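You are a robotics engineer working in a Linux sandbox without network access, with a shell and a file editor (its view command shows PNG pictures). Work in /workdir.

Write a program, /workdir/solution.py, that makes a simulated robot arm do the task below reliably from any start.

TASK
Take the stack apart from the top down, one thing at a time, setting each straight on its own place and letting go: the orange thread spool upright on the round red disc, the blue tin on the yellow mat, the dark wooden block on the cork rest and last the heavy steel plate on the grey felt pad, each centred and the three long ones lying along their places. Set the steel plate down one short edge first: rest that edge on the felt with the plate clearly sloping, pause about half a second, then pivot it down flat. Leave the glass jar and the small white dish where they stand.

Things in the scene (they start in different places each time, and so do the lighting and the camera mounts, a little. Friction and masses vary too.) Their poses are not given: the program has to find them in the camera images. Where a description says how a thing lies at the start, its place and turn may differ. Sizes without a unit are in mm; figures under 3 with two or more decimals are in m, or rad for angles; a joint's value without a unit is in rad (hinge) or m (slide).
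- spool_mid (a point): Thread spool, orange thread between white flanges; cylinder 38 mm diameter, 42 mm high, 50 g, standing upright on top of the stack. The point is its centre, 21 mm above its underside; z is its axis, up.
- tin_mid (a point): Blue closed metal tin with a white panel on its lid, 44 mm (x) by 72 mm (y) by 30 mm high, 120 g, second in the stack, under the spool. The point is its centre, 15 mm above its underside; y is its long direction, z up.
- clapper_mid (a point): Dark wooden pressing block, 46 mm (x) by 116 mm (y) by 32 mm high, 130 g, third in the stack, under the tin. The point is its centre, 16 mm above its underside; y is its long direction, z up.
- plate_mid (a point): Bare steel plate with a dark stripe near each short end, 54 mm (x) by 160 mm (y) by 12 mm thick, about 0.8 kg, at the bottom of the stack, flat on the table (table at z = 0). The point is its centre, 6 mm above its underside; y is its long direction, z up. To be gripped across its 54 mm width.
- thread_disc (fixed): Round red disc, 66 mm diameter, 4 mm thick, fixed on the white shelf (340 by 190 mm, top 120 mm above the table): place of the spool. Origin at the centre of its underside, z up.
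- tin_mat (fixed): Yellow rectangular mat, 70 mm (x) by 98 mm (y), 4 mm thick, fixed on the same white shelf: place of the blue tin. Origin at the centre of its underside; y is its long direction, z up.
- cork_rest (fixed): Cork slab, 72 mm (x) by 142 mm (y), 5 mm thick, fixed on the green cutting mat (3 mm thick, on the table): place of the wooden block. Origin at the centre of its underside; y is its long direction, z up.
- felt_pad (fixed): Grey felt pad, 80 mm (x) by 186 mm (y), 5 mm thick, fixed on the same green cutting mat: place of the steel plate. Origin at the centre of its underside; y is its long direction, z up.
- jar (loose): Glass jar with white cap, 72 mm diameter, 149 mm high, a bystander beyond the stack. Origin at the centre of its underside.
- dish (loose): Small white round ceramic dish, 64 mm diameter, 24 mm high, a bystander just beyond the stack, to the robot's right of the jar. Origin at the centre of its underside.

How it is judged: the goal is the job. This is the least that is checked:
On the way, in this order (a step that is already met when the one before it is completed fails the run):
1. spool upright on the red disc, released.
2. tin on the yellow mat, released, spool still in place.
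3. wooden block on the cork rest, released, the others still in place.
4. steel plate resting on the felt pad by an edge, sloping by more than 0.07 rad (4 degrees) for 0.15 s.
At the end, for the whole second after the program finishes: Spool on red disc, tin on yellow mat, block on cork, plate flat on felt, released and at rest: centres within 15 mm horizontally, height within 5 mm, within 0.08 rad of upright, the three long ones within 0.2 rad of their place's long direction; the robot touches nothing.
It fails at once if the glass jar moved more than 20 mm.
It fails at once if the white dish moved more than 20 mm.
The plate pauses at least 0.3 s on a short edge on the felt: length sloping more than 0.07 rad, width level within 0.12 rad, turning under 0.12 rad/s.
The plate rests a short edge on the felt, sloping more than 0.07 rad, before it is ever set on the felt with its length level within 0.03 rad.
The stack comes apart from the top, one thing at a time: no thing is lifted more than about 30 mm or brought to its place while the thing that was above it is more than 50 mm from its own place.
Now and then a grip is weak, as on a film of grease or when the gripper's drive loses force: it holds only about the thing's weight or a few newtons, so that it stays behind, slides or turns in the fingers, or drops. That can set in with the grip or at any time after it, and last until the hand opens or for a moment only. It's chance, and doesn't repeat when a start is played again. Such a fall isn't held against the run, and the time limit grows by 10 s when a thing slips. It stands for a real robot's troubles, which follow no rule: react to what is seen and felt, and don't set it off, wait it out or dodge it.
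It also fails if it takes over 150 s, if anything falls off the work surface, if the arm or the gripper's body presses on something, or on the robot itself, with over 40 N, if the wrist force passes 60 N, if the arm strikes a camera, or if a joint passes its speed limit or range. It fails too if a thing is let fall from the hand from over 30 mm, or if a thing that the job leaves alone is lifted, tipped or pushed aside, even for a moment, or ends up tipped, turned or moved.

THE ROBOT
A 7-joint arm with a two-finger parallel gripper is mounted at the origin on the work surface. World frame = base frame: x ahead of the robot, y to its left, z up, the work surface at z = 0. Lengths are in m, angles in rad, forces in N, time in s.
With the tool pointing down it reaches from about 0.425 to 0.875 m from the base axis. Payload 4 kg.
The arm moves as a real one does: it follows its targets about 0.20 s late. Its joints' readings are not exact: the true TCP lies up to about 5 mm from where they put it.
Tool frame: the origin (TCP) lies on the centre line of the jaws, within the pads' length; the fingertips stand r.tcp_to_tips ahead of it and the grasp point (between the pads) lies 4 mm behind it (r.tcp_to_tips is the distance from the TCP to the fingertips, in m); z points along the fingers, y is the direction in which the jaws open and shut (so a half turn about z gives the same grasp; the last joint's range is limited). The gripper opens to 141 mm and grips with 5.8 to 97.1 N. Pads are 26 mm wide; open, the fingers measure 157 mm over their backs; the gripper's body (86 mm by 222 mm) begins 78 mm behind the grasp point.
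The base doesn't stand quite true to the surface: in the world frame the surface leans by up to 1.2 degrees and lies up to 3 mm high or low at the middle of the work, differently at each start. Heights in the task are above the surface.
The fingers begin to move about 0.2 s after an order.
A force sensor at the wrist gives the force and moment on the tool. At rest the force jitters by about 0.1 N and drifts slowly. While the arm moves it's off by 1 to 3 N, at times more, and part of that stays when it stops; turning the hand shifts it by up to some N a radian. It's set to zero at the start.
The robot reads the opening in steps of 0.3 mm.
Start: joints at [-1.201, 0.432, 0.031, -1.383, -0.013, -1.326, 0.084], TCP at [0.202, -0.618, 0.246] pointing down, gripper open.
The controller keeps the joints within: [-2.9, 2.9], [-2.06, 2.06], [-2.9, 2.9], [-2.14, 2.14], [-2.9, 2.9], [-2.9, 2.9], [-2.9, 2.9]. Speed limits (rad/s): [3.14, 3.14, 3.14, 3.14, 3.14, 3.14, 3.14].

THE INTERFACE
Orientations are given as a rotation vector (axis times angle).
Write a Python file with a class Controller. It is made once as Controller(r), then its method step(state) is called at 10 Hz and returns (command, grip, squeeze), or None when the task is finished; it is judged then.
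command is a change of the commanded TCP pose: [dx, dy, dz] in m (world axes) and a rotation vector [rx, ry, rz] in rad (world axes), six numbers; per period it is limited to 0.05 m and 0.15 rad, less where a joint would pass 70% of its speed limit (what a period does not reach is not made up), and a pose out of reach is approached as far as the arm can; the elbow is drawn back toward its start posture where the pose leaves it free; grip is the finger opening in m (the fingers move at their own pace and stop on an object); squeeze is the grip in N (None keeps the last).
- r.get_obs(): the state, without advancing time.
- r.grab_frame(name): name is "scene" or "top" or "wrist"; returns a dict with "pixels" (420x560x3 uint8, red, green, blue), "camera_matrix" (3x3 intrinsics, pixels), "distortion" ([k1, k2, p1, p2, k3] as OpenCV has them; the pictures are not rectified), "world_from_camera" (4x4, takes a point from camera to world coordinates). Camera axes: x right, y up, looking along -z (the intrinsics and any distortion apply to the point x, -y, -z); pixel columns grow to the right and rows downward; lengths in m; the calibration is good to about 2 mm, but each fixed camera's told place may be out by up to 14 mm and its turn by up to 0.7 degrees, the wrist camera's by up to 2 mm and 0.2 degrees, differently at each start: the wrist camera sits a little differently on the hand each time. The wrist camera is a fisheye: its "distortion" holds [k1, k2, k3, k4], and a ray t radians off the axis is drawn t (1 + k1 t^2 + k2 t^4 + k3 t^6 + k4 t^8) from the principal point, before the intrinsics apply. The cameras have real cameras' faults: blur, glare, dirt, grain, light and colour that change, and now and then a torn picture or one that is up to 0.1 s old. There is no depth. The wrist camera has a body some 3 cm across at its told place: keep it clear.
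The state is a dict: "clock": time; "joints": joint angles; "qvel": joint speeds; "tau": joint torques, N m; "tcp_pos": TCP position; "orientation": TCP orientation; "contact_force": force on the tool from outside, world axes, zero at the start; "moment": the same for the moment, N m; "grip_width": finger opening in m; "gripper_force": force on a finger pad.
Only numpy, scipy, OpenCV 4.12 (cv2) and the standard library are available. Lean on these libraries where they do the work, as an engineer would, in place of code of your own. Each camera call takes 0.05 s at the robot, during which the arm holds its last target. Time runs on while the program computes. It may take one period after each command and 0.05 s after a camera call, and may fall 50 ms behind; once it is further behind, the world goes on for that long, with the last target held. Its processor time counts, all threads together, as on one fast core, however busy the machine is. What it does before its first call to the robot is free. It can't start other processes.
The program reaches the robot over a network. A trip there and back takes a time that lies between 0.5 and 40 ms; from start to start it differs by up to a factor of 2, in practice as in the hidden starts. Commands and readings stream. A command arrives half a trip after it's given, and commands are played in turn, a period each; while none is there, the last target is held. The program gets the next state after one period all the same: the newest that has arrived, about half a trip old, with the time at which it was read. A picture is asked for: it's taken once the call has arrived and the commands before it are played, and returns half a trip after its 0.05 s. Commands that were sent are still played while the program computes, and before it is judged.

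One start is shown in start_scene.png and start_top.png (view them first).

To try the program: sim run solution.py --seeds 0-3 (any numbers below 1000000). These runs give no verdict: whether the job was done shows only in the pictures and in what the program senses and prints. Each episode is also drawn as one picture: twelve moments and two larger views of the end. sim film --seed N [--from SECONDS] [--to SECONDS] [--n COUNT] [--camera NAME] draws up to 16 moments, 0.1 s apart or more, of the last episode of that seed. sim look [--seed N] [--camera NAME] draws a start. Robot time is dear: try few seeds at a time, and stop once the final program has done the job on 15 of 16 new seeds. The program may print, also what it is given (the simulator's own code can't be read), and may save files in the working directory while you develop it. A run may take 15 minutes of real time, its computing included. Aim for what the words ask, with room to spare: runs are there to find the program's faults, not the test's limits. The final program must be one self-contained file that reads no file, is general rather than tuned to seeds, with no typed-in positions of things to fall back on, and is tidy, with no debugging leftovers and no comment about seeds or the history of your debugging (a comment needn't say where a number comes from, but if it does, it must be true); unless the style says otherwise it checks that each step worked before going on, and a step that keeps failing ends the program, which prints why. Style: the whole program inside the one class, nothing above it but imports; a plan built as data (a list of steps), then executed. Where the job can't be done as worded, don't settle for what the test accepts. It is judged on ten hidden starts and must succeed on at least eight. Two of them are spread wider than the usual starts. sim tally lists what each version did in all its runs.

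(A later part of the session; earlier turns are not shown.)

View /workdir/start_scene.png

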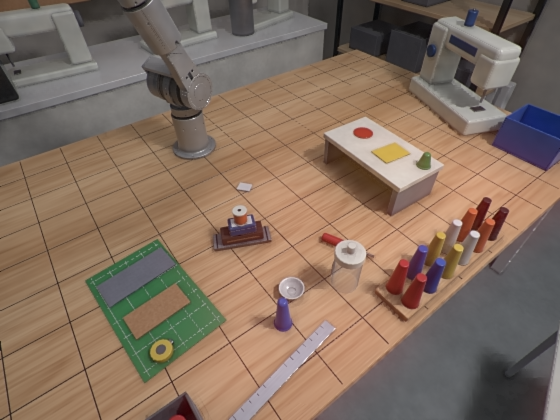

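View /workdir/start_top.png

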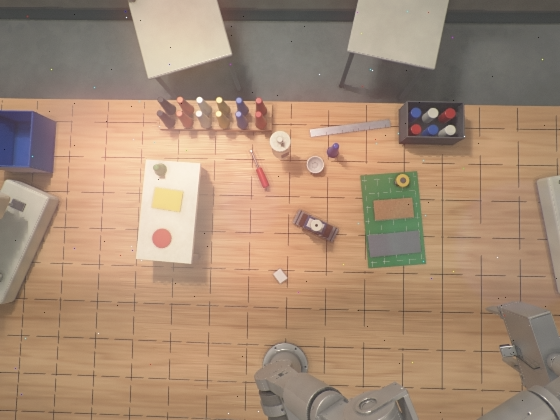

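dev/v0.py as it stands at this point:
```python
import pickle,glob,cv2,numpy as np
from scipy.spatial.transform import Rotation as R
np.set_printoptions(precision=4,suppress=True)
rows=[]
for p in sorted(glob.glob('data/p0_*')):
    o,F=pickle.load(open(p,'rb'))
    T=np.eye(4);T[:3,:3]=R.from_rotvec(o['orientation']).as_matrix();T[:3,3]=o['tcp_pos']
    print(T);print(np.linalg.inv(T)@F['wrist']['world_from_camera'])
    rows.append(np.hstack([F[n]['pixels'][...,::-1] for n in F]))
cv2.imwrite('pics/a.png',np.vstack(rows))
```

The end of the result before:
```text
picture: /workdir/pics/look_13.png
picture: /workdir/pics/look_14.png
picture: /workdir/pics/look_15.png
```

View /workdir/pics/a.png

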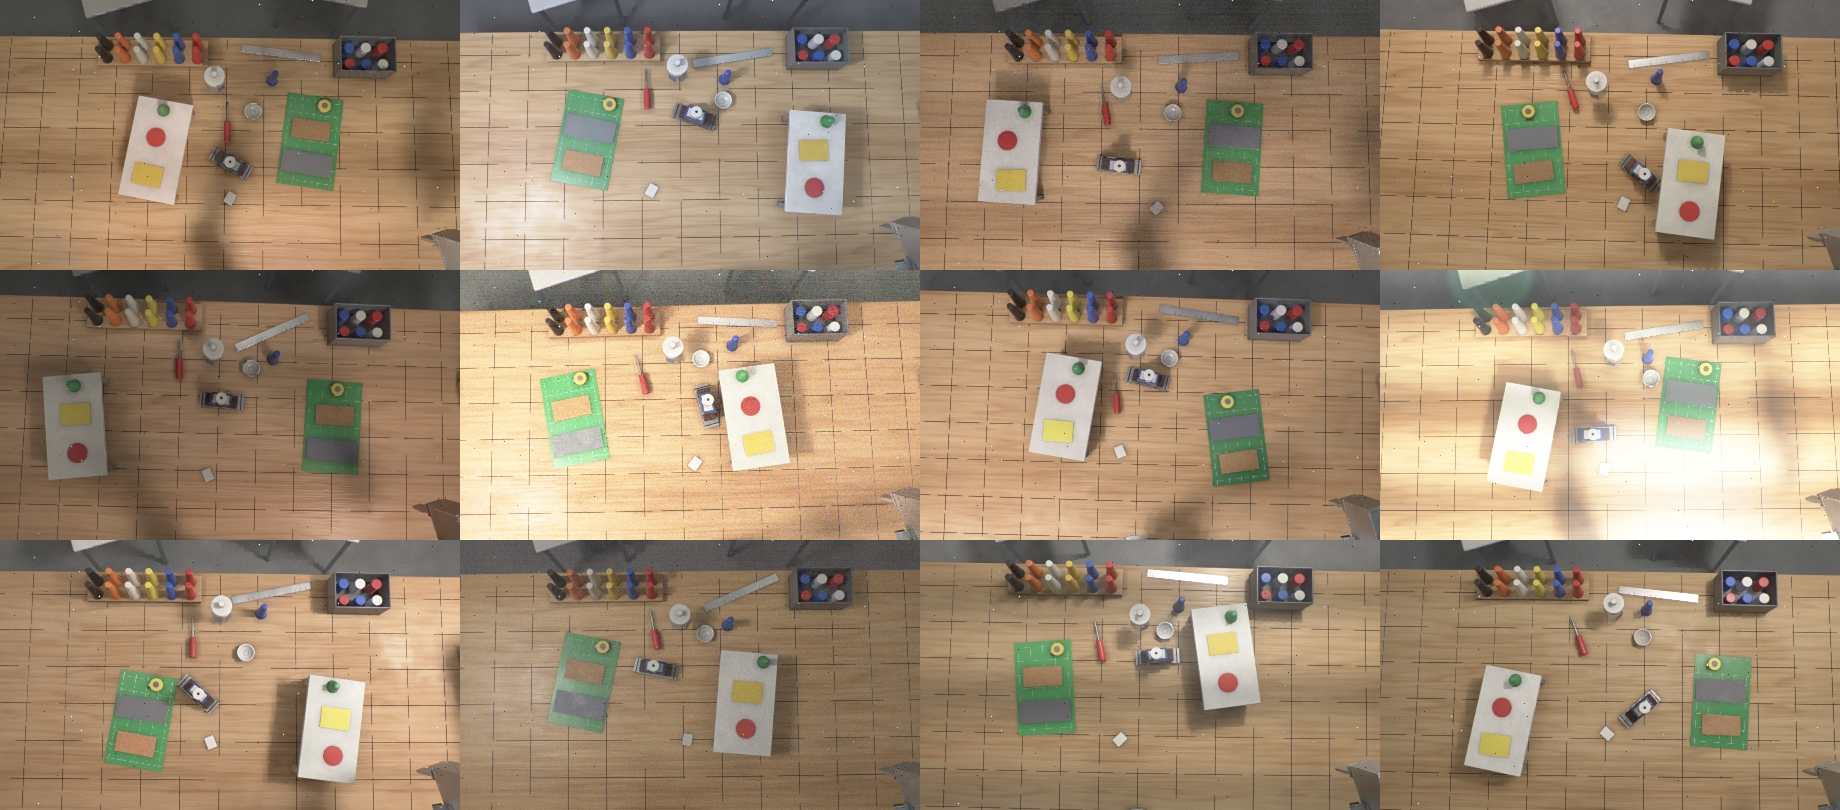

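```bash
cd /workdir; mkdir -p data/look; time (for s in $(seq 0 59); do sim look --seed $s --camera top >/dev/null; mv pics/look_$s.png data/look/top_$s.png; done); for s in 7 9 10 14; do sim look --seed $s --camera scene >/dev/null; mv pics/look_$s.png data/look/scene_$s.png; done; python3 -c "
import cv2,numpy as np
I=[cv2.putText(cv2.imread('data/look/top_%d.png'%i)[90:310,100:470].copy(),str(i),(3,20),0,.7,(255,0,255),2) for i in range(16,60)]
I.append(I[0]*0)
cv2.imwrite('pics/a.png',np.vstack([np.hstack(I[i:i+5]) for i in range(0,25,5)]))
cv2.imwrite('pics/b.png',np.vstack([np.hstack(I[i:i+5]) for i in range(25,45,5)]))
I=[cv2.resize(cv2.imread('data/look/scene_%d.png'%i)[110:380,60:450],None,fx=2.3,fy=2.3,interpolation=cv2.INTER_CUBIC) for i in (7,9,10,14)]
cv2.imwrite('pics/c.png',np.vstack([np.hstack(I[i:i+2]) for i in (0,2)]))
"; sim tally
```

View /workdir/pics/a.png

View /workdir/pics/b.png

View /workdir/pics/c.png

```text
version 1, dev/probe0.py: 2 runs, on seeds 0-1; peak wrist force 0 N, highest fall 0 mm, largest shift of a thing to be left alone 0 mm
The program as it stands hasn't run.
mv: cannot stat 'pics/look_0.png': No such file or directory

real	1m18.470s
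user	0m1.328s
sys	0m0.368s
mv: cannot stat 'pics/look_7.png': No such file or directory
mv: cannot stat 'pics/look_9.png': No such file or directory
mv: cannot stat 'pics/look_10.png': No such file or directory
mv: cannot stat 'pics/look_14.png': No such file or directory
[ WARN:0@0.367] global loadsave.cpp:275 findDecoder imread_('data/look/scene_7.png'): can't open/read file: check file path/integrity
Traceback (most recent call last):
  File "<string>", line 7, in <module>
    I=[cv2.resize(cv2.imread('data/look/scene_%d.png'%i)[110:380,60:450],None,fx=2.3,fy=2.3,interpolation=cv2.INTER_CUBIC) for i in (7,9,10,14)]
                  ~~~~~~~~~~~~~~~~~~~~~~~~~~~~~~~~~~~~~~^^^^^^^^^^^^^^^^
TypeError: 'NoneType' object is not subscriptable
```

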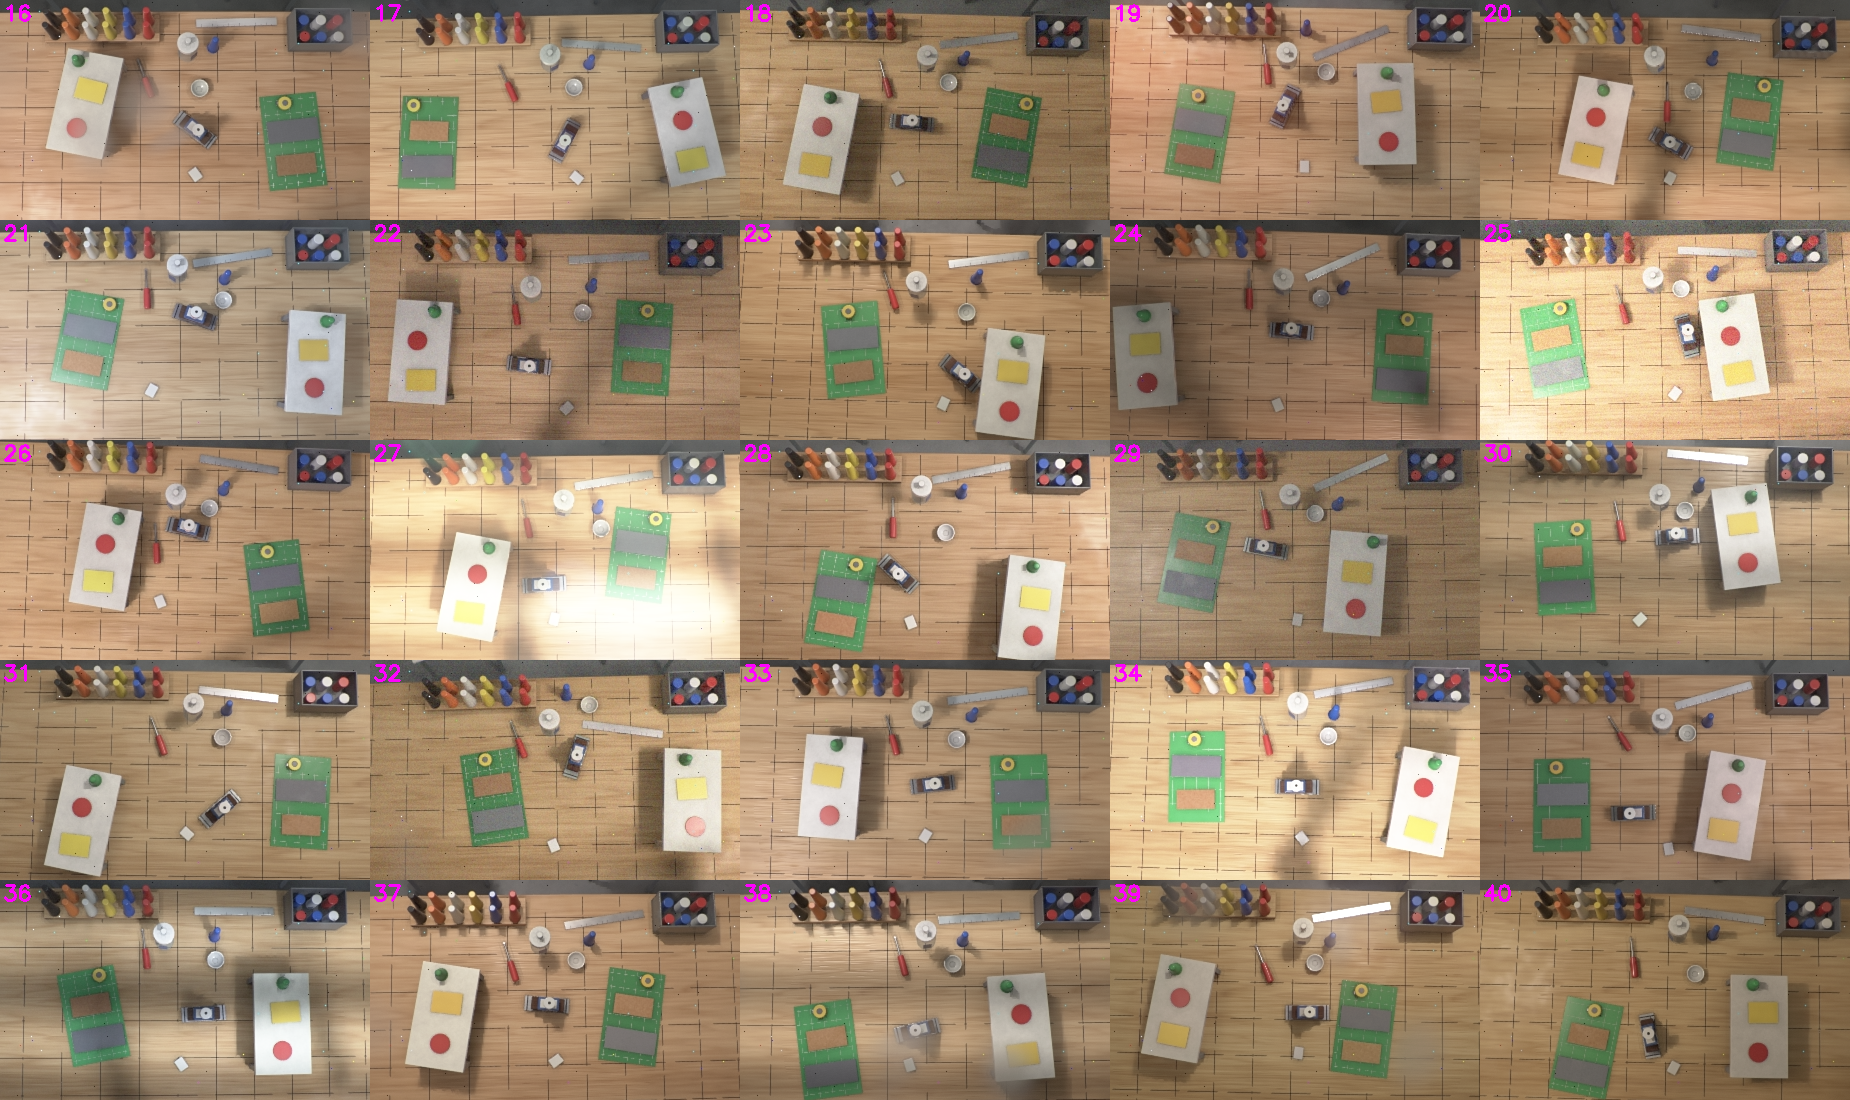

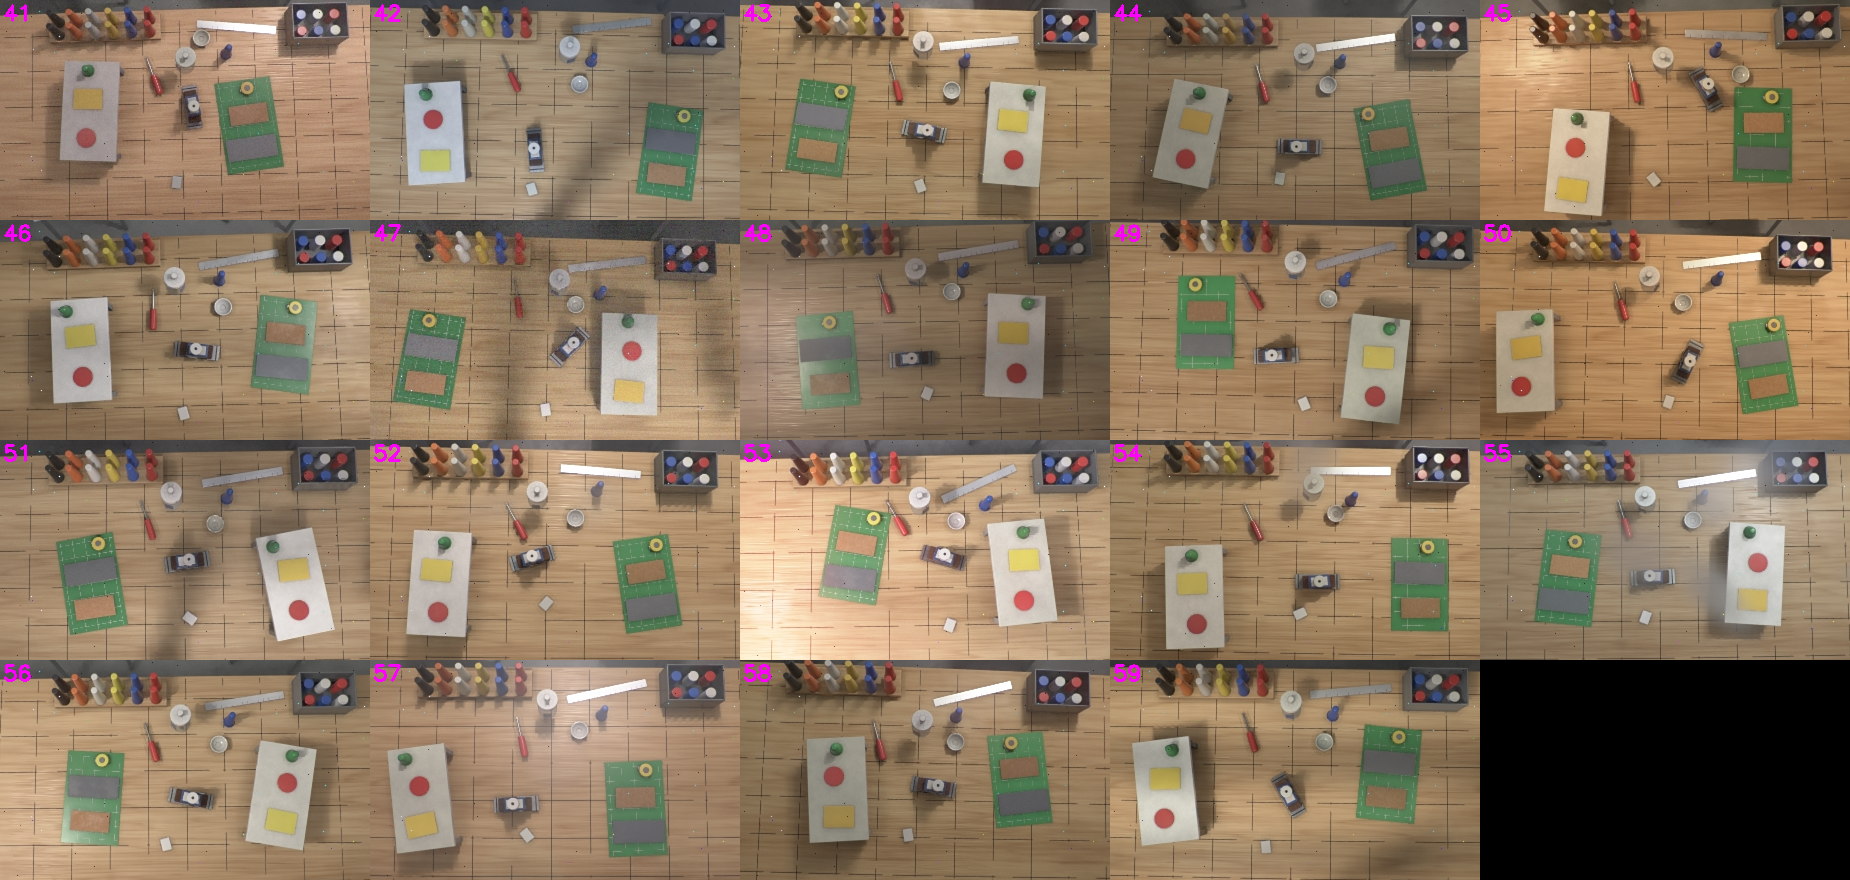

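```text
The path /workdir/pics/c.png does not exist. Please provide a valid path.
```

```bash
cd /workdir; ls pics; mkdir -p data/l2; for s in $(seq 16 59); do mv data/look/top_$s.png data/l2/top_$((s-16)).png; done; for s in $(seq 60 75); do mv pics/look_$s.png data/l2/top_$((s-16)).png; done; i=76; for s in 7 9 10 14; do mv pics/look_$i.png data/l2/scene_$s.png; i=$((i+1)); done; rm -r data/look; mv data/l2 data/look;  python3 -c "
import cv2,numpy as np
I=[cv2.resize(cv2.imread('data/look/scene_%d.png'%i)[110:380,60:450],None,fx=2.3,fy=2.3,interpolation=cv2.INTER_CUBIC) for i in (7,9,10,14)]
cv2.imwrite('pics/c.png',np.vstack([np.hstack(I[i:i+2]) for i in (0,2)]))
"
```

View /workdir/pics/c.png

```text
a.png
b.png
look_60.png
look_61.png
look_62.png
look_63.png
look_64.png
look_65.png
look_66.png
look_67.png
look_68.png
look_69.png
look_70.png
look_71.png
look_72.png
look_73.png
look_74.png
look_75.png
look_76.png
look_77.png
look_78.png
look_79.png
```

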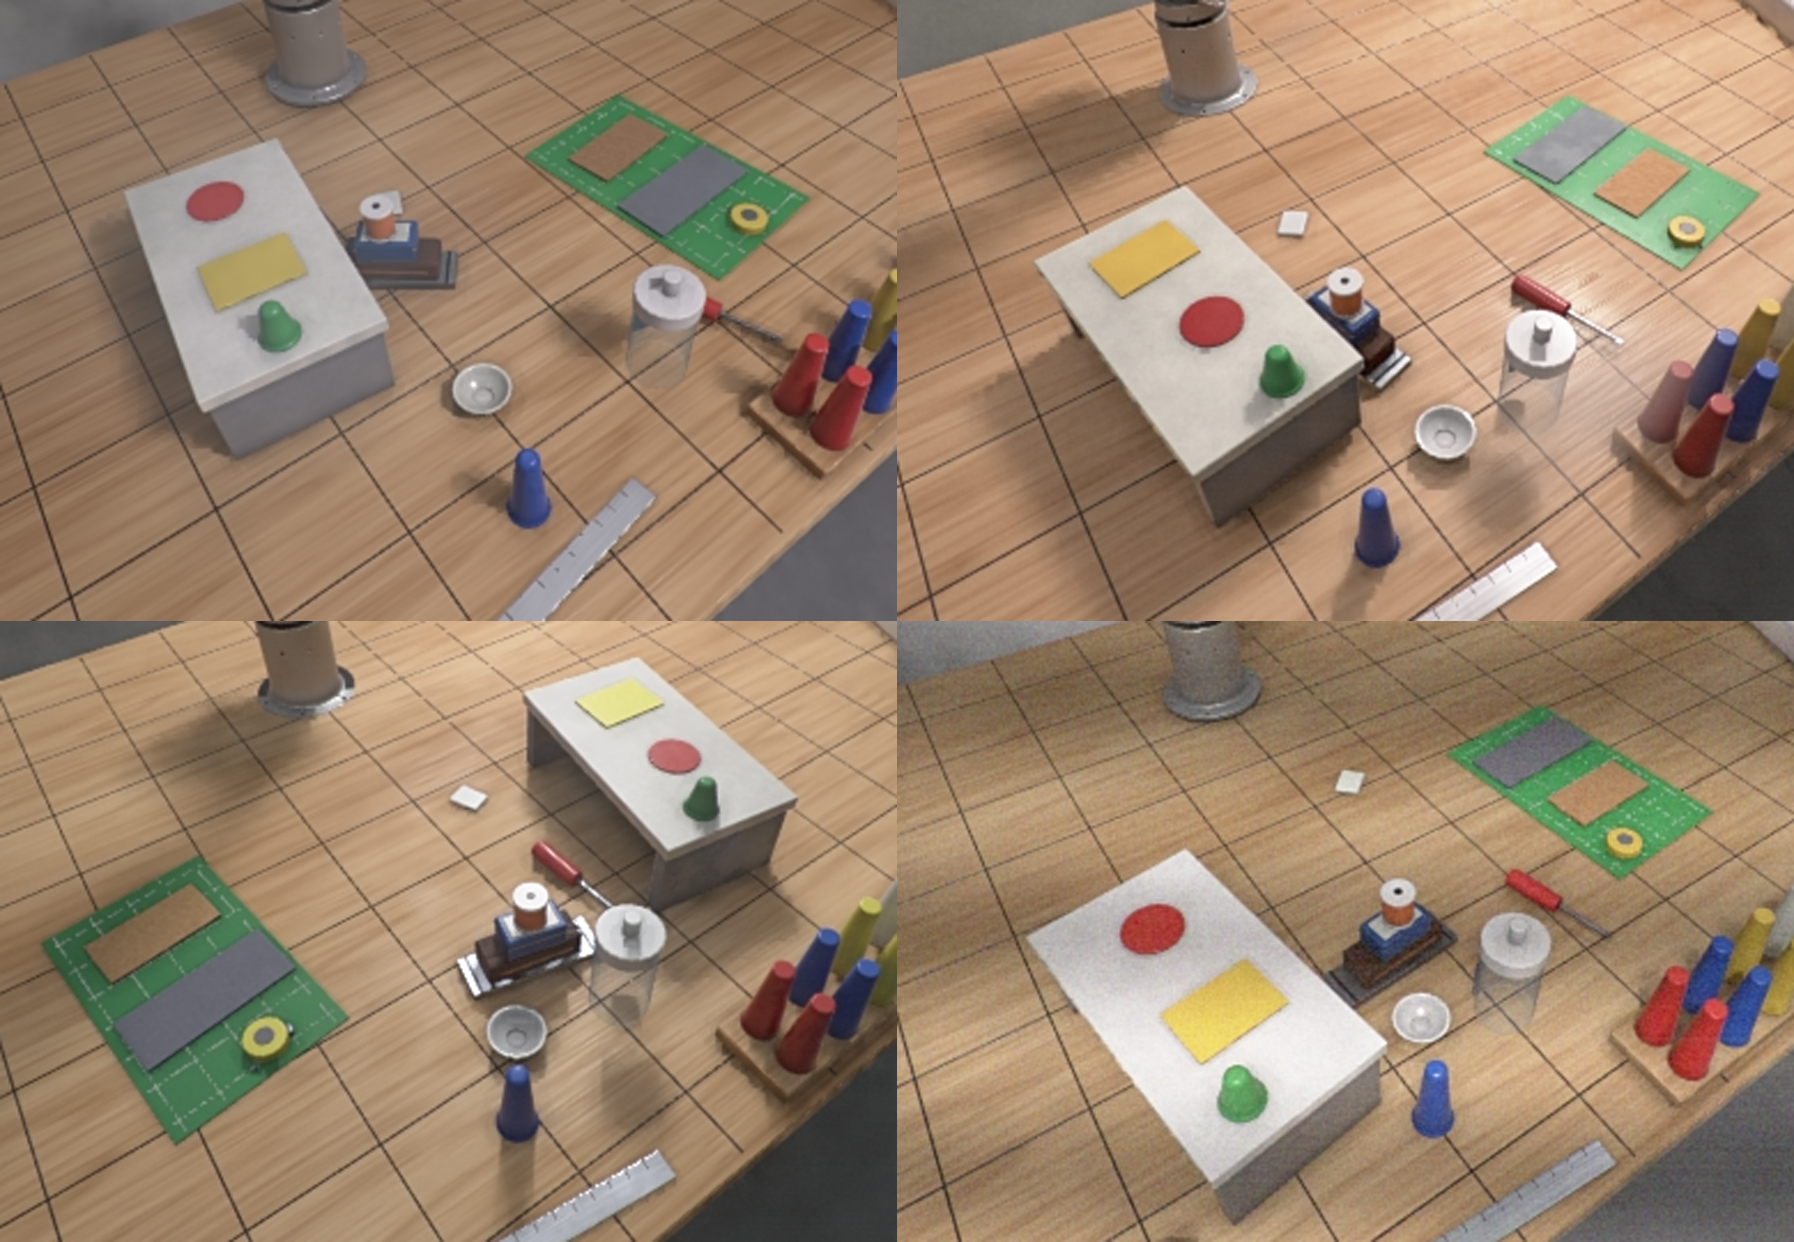

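```bash
cd /workdir; cat > dev/coarse.py <<'E'
import numpy as np, cv2
def project(f,P):
    T=f['world_from_camera']; c=(P-T[:3,3])@T[:3,:3]*[1,-1,-1]
    K,d=f['camera_matrix'],f['distortion']
    x,y,z=c[...,0],c[...,1],c[...,2]
    if len(d)==4:
        r=np.hypot(x,y)+1e-12; t=np.arctan2(r,z); t2=t*t
        s=t*(1+t2*(d[0]+t2*(d[1]+t2*(d[2]+t2*d[3]))))/r; u,v=x*s,y*s
    else:
        x,y=x/z,y/z; r=np.minimum(x*x+y*y,1.5); s=1+r*(d[0]+r*(d[1]+r*d[4]))
        u=x*s+2*d[2]*x*y+d[3]*(r+2*x*x); v=y*s+d[2]*(r+2*y*y)+2*d[3]*x*y
    return np.stack([K[0,0]*u+K[0,2],K[1,1]*v+K[1,2]],-1)
def ortho(f,c,half,res):
    a=[np.arange(-round(h/res),round(h/res)+1)*res for h in half]
    X,Y=np.meshgrid(c[0]+a[0],c[1]+a[1]); P=np.dstack([X,Y,np.full_like(X,c[2])])
    return cv2.remap(f['lab'],project(f,P).astype('f4'),None,cv2.INTER_LINEAR,borderMode=cv2.BORDER_REPLICATE),P
def kern(size,yaw,res,rim):
    n=int((np.hypot(*size)/2 if len(size)==2 else size[0]/2)/res+rim/res)+2
    X,Y=np.meshgrid(*[np.arange(-n,n+1)*res]*2)
    if len(size)==1: d=np.hypot(X,Y)-size[0]/2
    else: d=np.maximum(abs(X*np.cos(yaw)+Y*np.sin(yaw))-size[0]/2,abs(-X*np.sin(yaw)+Y*np.cos(yaw))-size[1]/2)
    i=np.clip(.5-d/res,0,1); o=np.clip(.5-(d-rim)/res,0,1)-i
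    return (i/i.sum()).astype('f4'),(o/o.sum()).astype('f4')
def match(f,c,half,size,feat,rim=.012,res=.004,n=18,ok=None):
    lab,P=ortho(f,c,half,res); g=feat(lab[...,0],lab[...,1],lab[...,2]).astype('f4'); best=(-1e9,)
    for yaw in (np.arange(n)*np.pi/n if len(size)==2 else [0.]):
        ki,ko=kern(size,yaw,res,rim)
        mi,mo=cv2.filter2D(g,-1,ki),cv2.filter2D(g,-1,ko)
        var=cv2.filter2D(g*g,-1,(ki+ko)/2)-(mi*mi+mo*mo)/2
        s=(mi-mo)/np.sqrt(np.maximum(var,0)+9)
        if ok is not None: s=np.where(ok(P),s,-9)
        k=np.unravel_index(s.argmax(),s.shape)
        if s[k]>best[0]: best=(s[k],P[k],yaw)
    return best
def prep(f):
    f['lab']=cv2.cvtColor(cv2.medianBlur(f['pixels'],3).astype('f4')/255,cv2.COLOR_RGB2Lab); return f
def survey(f):
    D={}
    C=lambda z:(.62,0,z); H=(.36,.72)
    D['disc']=match(f,C(.124),H,(.066,),lambda L,a,b:a-.3*L)
    p=D['disc'][1]
    D['mat']=match(f,p,(.2,.2),(.07,.098),lambda L,a,b:b-.5*a,ok=lambda P:np.linalg.norm(P-p,axis=-1)>.06)
    D['shelf']=match(f,(p+D['mat'][1])/2-[0,0,.004],(.26,.26),(.34,.19),lambda L,a,b:-b-a,rim=.02,n=36)
    lab,P=ortho(f,C(0),H,.004)
    g=cv2.blur(np.clip(np.median(lab[...,1])-12-lab[...,1],0,12),(55,55)); p=P[np.unravel_index(g.argmax(),g.shape)]
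    D['felt']=match(f,p+[0,0,.008],(.2,.2),(.08,.186),lambda L,a,b:a-b,n=36)
    q=D['felt'][1]
    D['cork']=match(f,p+[0,0,.008],(.2,.2),(.072,.142),lambda L,a,b:a,n=36,ok=lambda P:(np.linalg.norm(P-q,axis=-1)>.07)&(np.linalg.norm(P-q,axis=-1)<.17))
    D['stack']=match(f,(.62,0,.03),(.3,.4),(.054,.155),lambda L,a,b:-b-.3*L,rim=.016,ok=lambda P:np.linalg.norm(P-q,axis=-1)>.1)
    return D
SZ=dict(disc=(.066,),mat=(.07,.098),shelf=(.34,.19),felt=(.08,.186),cork=(.072,.142),stack=(.054,.16),jar=(.072,),dish=(.064,))
def draw(f,D):
    im=f['pixels'][...,::-1].copy()
    for k,(s,p,y) in D.items():
        z=SZ[k]
        if len(z)==1: t=np.linspace(0,6.3,20); q=np.c_[np.cos(t),np.sin(t)]*z[0]/2
        else: q=np.array([[1,1],[1,-1],[-1,-1],[-1,1]])*np.array(z)/2@np.array([[np.cos(y),np.sin(y)],[-np.sin(y),np.cos(y)]])
        cv2.polylines(im,[(project(f,p+np.c_[q,0*q[:,0]])*16).astype('i4')],True,(255,0,255) if k!='felt' else (255,255,0),1,cv2.LINE_AA,4)
    return im
if __name__=='__main__':
    import pickle,glob,time
    o,F=pickle.load(open(sorted(glob.glob('data/p0_*'))[0],'rb')); I=[]
    for s in range(60):
        f=dict(F['top']); f['pixels']=cv2.imread('data/look/top_%d.png'%s)[...,::-1].copy()
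        t=time.process_time();D=survey(prep(f)); print(s,'%.2f'%(time.process_time()-t),{k:round(float(v[0]),1) for k,v in D.items()},D['stack'][1].round(2))
        I.append(cv2.putText(draw(f,D)[100:310,100:470].copy(),str(s),(3,20),0,.7,(255,0,255),2))
    for n,a in (('a',0),('b',30)): cv2.imwrite('pics/%s.png'%n,np.vstack([np.hstack(I[i:i+5]) for i in range(a,a+30,5)]))
E
python3 dev/coarse.py
```

View /workdir/pics/a.png

```text
0 0.70 {'disc': 3.8, 'mat': 4.1, 'shelf': 1.1, 'felt': 3.7, 'cork': 4.1, 'stack': 2.3} [ 0.87 -0.4   0.03]
1 0.48 {'disc': 4.6, 'mat': 4.7, 'shelf': 1.2, 'felt': 4.4, 'cork': 4.2, 'stack': 2.7} [ 0.48 -0.03  0.03]
2 0.48 {'disc': 4.7, 'mat': 4.3, 'shelf': 1.1, 'felt': 3.7, 'cork': 4.1, 'stack': 2.4} [0.54 0.05 0.03]
3 0.47 {'disc': 4.4, 'mat': 3.7, 'shelf': 0.9, 'felt': 3.6, 'cork': 4.3, 'stack': 2.1} [0.6  0.04 0.03]
4 0.48 {'disc': 4.5, 'mat': 4.2, 'shelf': 0.9, 'felt': 3.9, 'cork': 4.2, 'stack': 2.2} [0.92 0.17 0.03]
5 0.48 {'disc': 4.5, 'mat': 4.7, 'shelf': 1.1, 'felt': 4.0, 'cork': 3.9, 'stack': 2.2} [ 0.64 -0.04  0.03]
6 0.47 {'disc': 4.4, 'mat': 4.6, 'shelf': 0.9, 'felt': 3.5, 'cork': 4.0, 'stack': 2.3} [0.92 0.19 0.03]
7 0.47 {'disc': 4.5, 'mat': 4.3, 'shelf': 0.8, 'felt': 4.3, 'cork': 4.4, 'stack': 1.9} [0.91 0.16 0.03]
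8 0.48 {'disc': 4.1, 'mat': 3.6, 'shelf': 0.9, 'felt': 3.7, 'cork': 4.2, 'stack': 1.9} [0.59 0.02 0.03]
9 0.48 {'disc': 4.8, 'mat': 4.5, 'shelf': 1.3, 'felt': 3.5, 'cork': 4.6, 'stack': 2.4} [0.92 0.2  0.03]
10 0.48 {'disc': 4.4, 'mat': 4.4, 'shelf': 1.1, 'felt': 4.1, 'cork': 4.1, 'stack': 2.3} [ 0.88 -0.4   0.03]
11 0.49 {'disc': 4.0, 'mat': 4.6, 'shelf': 1.6, 'felt': 3.7, 'cork': 3.2, 'stack': 2.2} [0.92 0.17 0.03]
12 0.49 {'disc': 2.6, 'mat': 4.5, 'shelf': 1.2, 'felt': 3.6, 'cork': 4.5, 'stack': 1.9} [0.92 0.19 0.03]
13 0.49 {'disc': 4.4, 'mat': 4.3, 'shelf': 1.0, 'felt': 2.9, 'cork': 3.3, 'stack': 2.4} [0.6  0.1  0.03]
14 0.50 {'disc': 4.7, 'mat': 4.2, 'shelf': 1.1, 'felt': 3.7, 'cork': 3.9, 'stack': 2.0} [ 0.84 -0.4   0.03]
15 0.50 {'disc': 4.5, 'mat': 4.5, 'shelf': 0.8, 'felt': 4.2, 'cork': 4.5, 'stack': 2.5} [ 0.45 -0.12  0.03]
16 0.51 {'disc': 3.2, 'mat': 3.8, 'shelf': 1.5, 'felt': 3.7, 'cork': 4.1, 'stack': 2.1} [ 0.64 -0.07  0.03]
17 0.51 {'disc': 4.7, 'mat': 4.5, 'shelf': 1.0, 'felt': 4.3, 'cork': 3.3, 'stack': 2.2} [ 0.54 -0.02  0.03]
18 0.51 {'disc': 5.0, 'mat': 4.8, 'shelf': 1.2, 'felt': 3.8, 'cork': 4.6, 'stack': 2.3} [ 0.53 -0.    0.03]
19 0.51 {'disc': 4.0, 'mat': 4.2, 'shelf': 1.0, 'felt': 4.0, 'cork': 4.0, 'stack': 2.5} [0.44 0.12 0.03]
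20 0.52 {'disc': 4.2, 'mat': 4.2, 'shelf': 1.0, 'felt': 4.1, 'cork': 3.7, 'stack': 2.3} [ 0.51 -0.06  0.03]
21 0.53 {'disc': 4.3, 'mat': 4.0, 'shelf': 0.8, 'felt': 3.6, 'cork': 4.3, 'stack': 2.1} [0.92 0.21 0.03]
22 0.51 {'disc': 4.5, 'mat': 2.5, 'shelf': 1.0, 'felt': 3.6, 'cork': 4.3, 'stack': 1.9} [0.91 0.18 0.03]
23 0.51 {'disc': 4.1, 'mat': 4.2, 'shelf': 0.9, 'felt': 2.1, 'cork': 1.4, 'stack': 2.0} [ 0.84 -0.4   0.03]
24 0.52 {'disc': 4.6, 'mat': 3.9, 'shelf': 0.9, 'felt': 3.4, 'cork': 3.9, 'stack': 2.0} [0.43 0.06 0.03]
25 0.51 {'disc': 4.1, 'mat': 4.1, 'shelf': 1.1, 'felt': 3.8, 'cork': 4.2, 'stack': 2.1} [ 0.6  -0.02  0.03]
26 0.51 {'disc': 4.4, 'mat': 4.7, 'shelf': 1.0, 'felt': 2.6, 'cork': 4.1, 'stack': 2.8} [0.45 0.08 0.03]
27 0.52 {'disc': 4.4, 'mat': 4.4, 'shelf': 0.9, 'felt': 4.2, 'cork': 4.2, 'stack': 1.8} [0.51 0.01 0.03]
28 0.52 {'disc': 4.2, 'mat': 3.6, 'shelf': 0.7, 'felt': 4.1, 'cork': 3.9, 'stack': 2.0} [0.92 0.16 0.03]
29 0.51 {'disc': 4.4, 'mat': 4.7, 'shelf': 0.9, 'felt': 3.7, 'cork': 3.8, 'stack': 2.0} [0.92 0.18 0.03]
30 0.53 {'disc': 4.9, 'mat': 3.9, 'shelf': 0.9, 'felt': 3.4, 'cork': 3.7, 'stack': 2.2} [0.92 0.2  0.03]
31 0.52 {'disc': 4.4, 'mat': 4.2, 'shelf': 0.8, 'felt': 3.9, 'cork': 3.6, 'stack': 2.2} [0.92 0.2  0.03]
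32 0.52 {'disc': 4.2, 'mat': 4.0, 'shelf': 0.8, 'felt': 1.8, 'cork': 0.9, 'stack': 2.1} [0.49 0.05 0.03]
33 0.52 {'disc': 4.8, 'mat': 3.6, 'shelf': 0.9, 'felt': 3.6, 'cork': 3.8, 'stack': 2.1} [0.5  0.07 0.03]
34 0.51 {'disc': 4.5, 'mat': 4.1, 'shelf': 0.9, 'felt': 3.5, 'cork': 4.5, 'stack': 2.2} [ 0.47 -0.07  0.03]
35 0.52 {'disc': 4.2, 'mat': 3.9, 'shelf': 0.9, 'felt': 3.6, 'cork': 3.6, 'stack': 2.4} [0.92 0.19 0.03]
36 0.52 {'disc': 4.5, 'mat': 3.9, 'shelf': 0.8, 'felt': 3.8, 'cork': 4.1, 'stack': 1.9} [0.56 0.08 0.03]
37 0.52 {'disc': 4.6, 'mat': 4.4, 'shelf': 1.0, 'felt': 3.1, 'cork': 4.0, 'stack': 2.3} [0.92 0.18 0.03]
38 0.51 {'disc': 4.3, 'mat': 4.3, 'shelf': 1.0, 'felt': 3.9, 'cork': 4.1, 'stack': 2.6} [ 0.84 -0.4   0.03]
39 0.51 {'disc': 4.4, 'mat': 3.5, 'shelf': 0.7, 'felt': 3.4, 'cork': 4.4, 'stack': 2.1} [0.92 0.2  0.03]
40 0.50 {'disc': 4.5, 'mat': 4.4, 'shelf': 1.0, 'felt': 4.1, 'cork': 4.0, 'stack': 2.3} [ 0.49 -0.02  0.03]
41 0.49 {'disc': 4.9, 'mat': 3.9, 'shelf': 0.7, 'felt': 3.5, 'cork': 3.5, 'stack': 1.9} [0.47 0.14 0.03]
42 0.50 {'disc': 4.0, 'mat': 3.7, 'shelf': 0.7, 'felt': 3.9, 'cork': 4.1, 'stack': 2.2} [ 0.53 -0.02  0.03]
43 0.51 {'disc': 4.5, 'mat': 4.2, 'shelf': 1.0, 'felt': 3.7, 'cork': 3.6, 'stack': 1.9} [0.5  0.03 0.03]
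44 0.49 {'disc': 4.2, 'mat': 4.1, 'shelf': 0.9, 'felt': 3.7, 'cork': 4.2, 'stack': 2.3} [ 0.87 -0.4   0.03]
45 0.48 {'disc': 4.7, 'mat': 4.2, 'shelf': 0.8, 'felt': 4.1, 'cork': 4.0, 'stack': 2.2} [0.46 0.09 0.03]
46 0.48 {'disc': 4.6, 'mat': 3.7, 'shelf': 0.9, 'felt': 3.7, 'cork': 3.9, 'stack': 2.4} [0.56 0.05 0.03]
47 0.48 {'disc': 4.4, 'mat': 4.0, 'shelf': 0.9, 'felt': 3.1, 'cork': 3.7, 'stack': 1.9} [0.53 0.04 0.03]
48 0.48 {'disc': 4.5, 'mat': 4.2, 'shelf': 0.9, 'felt': 3.9, 'cork': 4.1, 'stack': 1.4} [ 0.88 -0.12  0.03]
49 0.48 {'disc': 4.8, 'mat': 4.4, 'shelf': 0.8, 'felt': 4.1, 'cork': 3.9, 'stack': 2.2} [0.92 0.18 0.03]
50 0.48 {'disc': 4.2, 'mat': 3.9, 'shelf': 0.9, 'felt': 3.3, 'cork': 3.7, 'stack': 2.2} [0.51 0.13 0.03]
51 0.48 {'disc': 4.6, 'mat': 3.9, 'shelf': 0.8, 'felt': 3.8, 'cork': 4.1, 'stack': 2.3} [0.92 0.18 0.03]
52 0.48 {'disc': 4.7, 'mat': 4.2, 'shelf': 0.9, 'felt': 3.4, 'cork': 4.1, 'stack': 2.3} [0.92 0.2  0.03]
53 0.48 {'disc': 4.9, 'mat': 4.2, 'shelf': 1.0, 'felt': 4.0, 'cork': 4.0, 'stack': 1.9} [0.51 0.02 0.03]
54 0.49 {'disc': 4.9, 'mat': 4.7, 'shelf': 1.3, 'felt': 4.3, 'cork': 4.2, 'stack': 2.4} [ 0.89 -0.4   0.03]
55 0.51 {'disc': 4.3, 'mat': 4.3, 'shelf': 0.9, 'felt': 4.2, 'cork': 4.3, 'stack': 2.1} [ 0.48 -0.04  0.03]
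56 0.49 {'disc': 4.6, 'mat': 4.4, 'shelf': 1.4, 'felt': 3.7, 'cork': 4.2, 'stack': 2.5} [0.54 0.06 0.03]
57 0.48 {'disc': 4.9, 'mat': 4.4, 'shelf': 0.8, 'felt': 4.4, 'cork': 4.3, 'stack': 1.9} [0.92 0.17 0.03]
58 0.48 {'disc': 4.5, 'mat': 4.0, 'shelf': 0.8, 'felt': 2.7, 'cork': 4.5, 'stack': 2.1} [0.92 0.29 0.03]
59 0.48 {'disc': 4.8, 'mat': 4.1, 'shelf': 0.7, 'felt': 3.9, 'cork': 3.7, 'stack': 2.2} [0.5  0.05 0.03]
```

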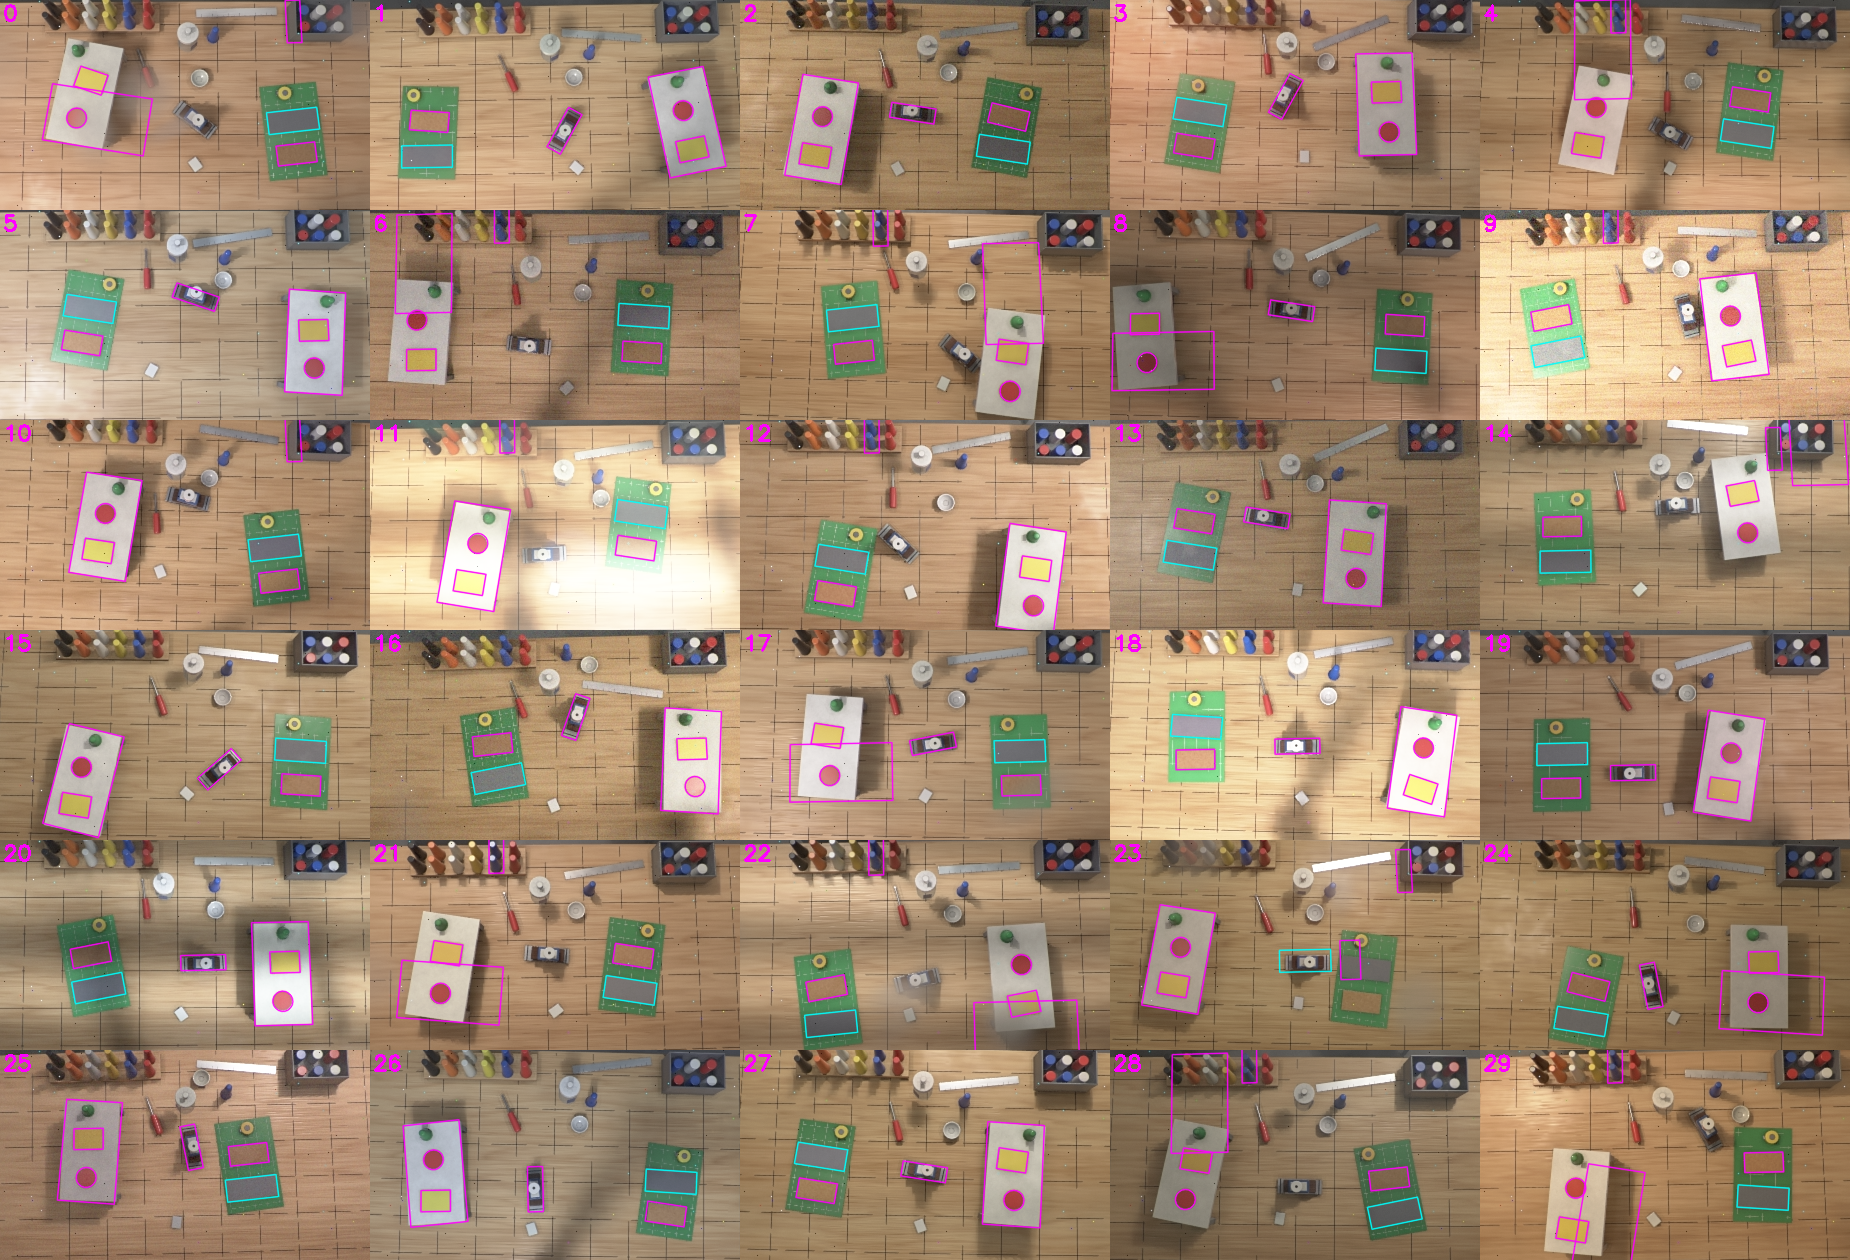

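```bash
cd /workdir; sed -i 's/(.62,0,.03),(.3,.4)/(.58,0,.03),(.2,.22)/' dev/coarse.py; { sed '/^if __name__/,$d' dev/coarse.py; cat <<'E'
import pickle,time
from scipy.spatial.transform import Rotation as R
class Controller:
    def __init__(s,r): s.r=r; s.g=s.run(); s.log=[]; s.grip=.14; s.F=[]
    def step(s,st):
        s.st=st
        c=next(s.g,None)
        s.log.append((st,s.p.copy(),s.R.as_rotvec()))
        if c is None:
            pickle.dump((s.log,s.F,s.D),open('/workdir/data/p1_%d.pkl'%int(s.D['disc'][1][1]*1000),'wb')); return None
        return c,s.grip,20
    def down(s,y): return R.from_euler('z',y)*R.from_euler('x',np.pi)
    def move(s,p,Rg,v=.35):
        p0,R0=s.p,s.R; w=(Rg*R0.inv()).as_rotvec(); n=int(max(np.linalg.norm(p-p0)/v,np.linalg.norm(w)/.9)*15)+3
        for i in range(1,n+1):
            t=i/n; t=t*t*(3-2*t); q=p0+(p-p0)*t; Q=R.from_rotvec(w*t)*R0
            c=np.r_[q-s.p,(Q*s.R.inv()).as_rotvec()]; s.p,s.R=q,Q; yield c
        for i in range(6): yield np.zeros(6)
        print('%.1f'%s.st['clock'],(s.st['tcp_pos']-s.p).round(4),(R.from_rotvec(s.st['orientation'])*s.R.inv()).as_rotvec().round(4),s.st['contact_force'].round(1),s.st['joints'].round(2))
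    def snap(s,tag,names=('wrist','scene','top')):
        for n in names: s.F.append((tag,n,s.r.grab_frame(n),s.st))
    def run(s):
        s.p=s.st['tcp_pos'].copy(); s.R=R.from_rotvec(s.st['orientation'])
        s.snap('start'); s.D=D=survey(prep(s.r.grab_frame('top')))
        def over(p,z,y,back=.05): return np.r_[p[:2]-back*np.array([np.cos(y),np.sin(y)]),z],s.down(y)
        L=[('shelf',(D['disc'][1]+D['mat'][1])/2,.26),('green',(D['felt'][1]+D['cork'][1])/2,.16)]
        L.sort(key=lambda a:a[1][1])
        yield from s.move(*over(L[0][1],.26,0)); s.snap(L[0][0])
        p,y=D['stack'][1:]; y=(y+np.pi/2+np.pi/2)%np.pi-np.pi/2
        yield from s.move(*over(p,.26,0)); s.snap('stack_hi')
        yield from s.move(*over(p,.16,y,.04)); s.snap('stack')
        s.grip=.07
        yield from s.move(*over(p,.13,y,0)); s.snap('stack_lo')
        s.grip=0
        yield from s.move(*over(p,.26,0,0)); s.snap('closed')
        s.grip=.14
        yield from s.move(*over(L[1][1],.26,0)); s.snap(L[1][0])
E
} > dev/probe1.py; sim run dev/probe1.py --seeds 0-1; sim run dev/probe1.py --seeds 11;  ls data pics
```

```text
seed 0: ran (16.97 s, 0.58 s of it while the program computed)
  peaks (forces smoothed over 0.04 s; joint_speed as a share of its limit): {'wrist_N': 2.17, 'joint_speed': 0.26}
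  printed:
    3.8 [-0.0044 -0.0039  0.0034] [-0.0058 -0.0071 -0.0035] [-6.9 -3.3 -0.2] [-0.85  0.27  0.18 -1.57 -0.05 -1.3  -0.65]
    6.4 [-0.0046 -0.0045  0.0024] [-0.0051 -0.006  -0.0052] [-6.8 -3.1 -0.2] [-0.2   0.09  0.2  -1.8  -0.02 -1.25  0.01]
    8.9 [-0.0043 -0.0042  0.0022] [ 0.0017 -0.0066 -0.0027] [-7.4 -8.8 -0.1] [-0.16  0.24  0.08 -1.87 -0.02 -1.03 -0.93]
    10.3 [-0.0045 -0.0043  0.0027] [ 0.0012 -0.0057 -0.0034] [-7.5 -9.  -0. ] [-0.07  0.31  0.05 -1.85 -0.02 -0.98 -0.88]
    12.8 [-0.0039 -0.0036  0.0023] [-0.0029 -0.0064 -0.0047] [-6.8 -2.8 -0.2] [ 0.05  0.22 -0.09 -1.64  0.02 -1.27 -0.03]
    15.4 [-0.0035 -0.0045  0.0025] [-0.0052 -0.0073 -0.0045] [-6.9 -3.3 -0.1] [ 0.52  0.37  0.1  -1.43 -0.05 -1.34  0.63]
seed 1: ran (16.38 s, 0.59 s of it while the program computed)
  peaks (forces smoothed over 0.04 s; joint_speed as a share of its limit): {'wrist_N': 2.33, 'joint_speed': 0.24}
  printed:
    3.8 [-0.0059 -0.0047  0.0009] [-0.007   0.0002 -0.0078] [ 1.   4.2 -0.5] [-0.87  0.31  0.19 -1.52 -0.06 -1.31 -0.67]
    6.6 [-0.0025 -0.0012 -0.0002] [-0.0043 -0.0003 -0.0001] [1.5 5.2 0.1] [-0.15 -0.02  0.2  -1.92 -0.   -1.24  0.05]
    8.5 [-0.0011 -0.001   0.0004] [-0.006   0.001   0.0028] [ 1.6  2.8 -0.1] [ 0.03  0.12  0.07 -2.02 -0.02 -1.01  0.63]
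    9.8 [-0.0012  0.0003  0.0005] [-0.0048  0.0016  0.004 ] [1.6 2.7 0.5] [ 0.04  0.23  0.01 -1.96 -0.01 -0.95  0.57]
    11.7 [-0.0009 -0.0007  0.0001] [-0.0045 -0.0015  0.0023] [ 1.3  4.6 -0.3] [ 0.04  0.11  0.01 -1.78 -0.01 -1.25  0.04]
    14.9 [-0.0005 -0.0011  0.0004] [-0.005  -0.0024  0.001 ] [1.5 4.9 0.1] [ 0.78  0.35  0.21 -1.47 -0.08 -1.33  0.99]
seed 0 drawn, picture: /workdir/pics/film_4_0.png
seed 1 drawn, picture: /workdir/pics/film_4_1.png
2 run
seed 11: ran (18.3 s, 0.59 s of it while the program computed)
  peaks (forces smoothed over 0.04 s; joint_speed as a share of its limit): {'wrist_N': 2.36, 'joint_speed': 0.27}
  printed:
    3.8 [-0.0057 -0.0012  0.0036] [-0.0052 -0.0026 -0.004 ] [ 1.9  0.9 -0.1] [-0.64  0.26  0.22 -1.58 -0.06 -1.3  -0.41]
    6.4 [-0.0073 -0.0019  0.0029] [-0.0046 -0.0013 -0.0066] [ 1.7  1.  -0.4] [ 0.01 -0.05  0.21 -1.94  0.01 -1.25  0.22]
    9.9 [-0.0055 -0.0008  0.0036] [-0.0038  0.0042 -0.0039] [-0.6  0.2  0.6] [ 0.3   0.17 -0.01 -1.95 -0.   -1.03  1.68]
    11.2 [-0.0051 -0.0018  0.0037] [-0.0034  0.0035 -0.0059] [-0.7  0.4 -0. ] [ 0.25  0.21 -0.07 -1.98  0.01 -0.95  1.58]
    14.6 [-0.0055 -0.0009  0.0037] [-0.0047 -0.0032 -0.0036] [1.8 1.  0.1] [ 0.22  0.08 -0.02 -1.81 -0.   -1.25  0.2 ]
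    16.8 [-0.004  -0.003   0.0036] [-0.0053 -0.0033 -0.0093] [1.2 1.3 0.1] [ 0.61  0.07  0.12 -1.82 -0.02 -1.26  0.75]
seed 11 drawn, picture: /workdir/pics/film_5_11.png
1 run
data:
look
p0_17992128843.pkl
p0_17992128844.pkl
p1_-420.pkl
p1_264.pkl
p1_336.pkl

pics:
a.png
b.png
c.png
film_4_0.png
film_4_1.png
film_5_11.png
```

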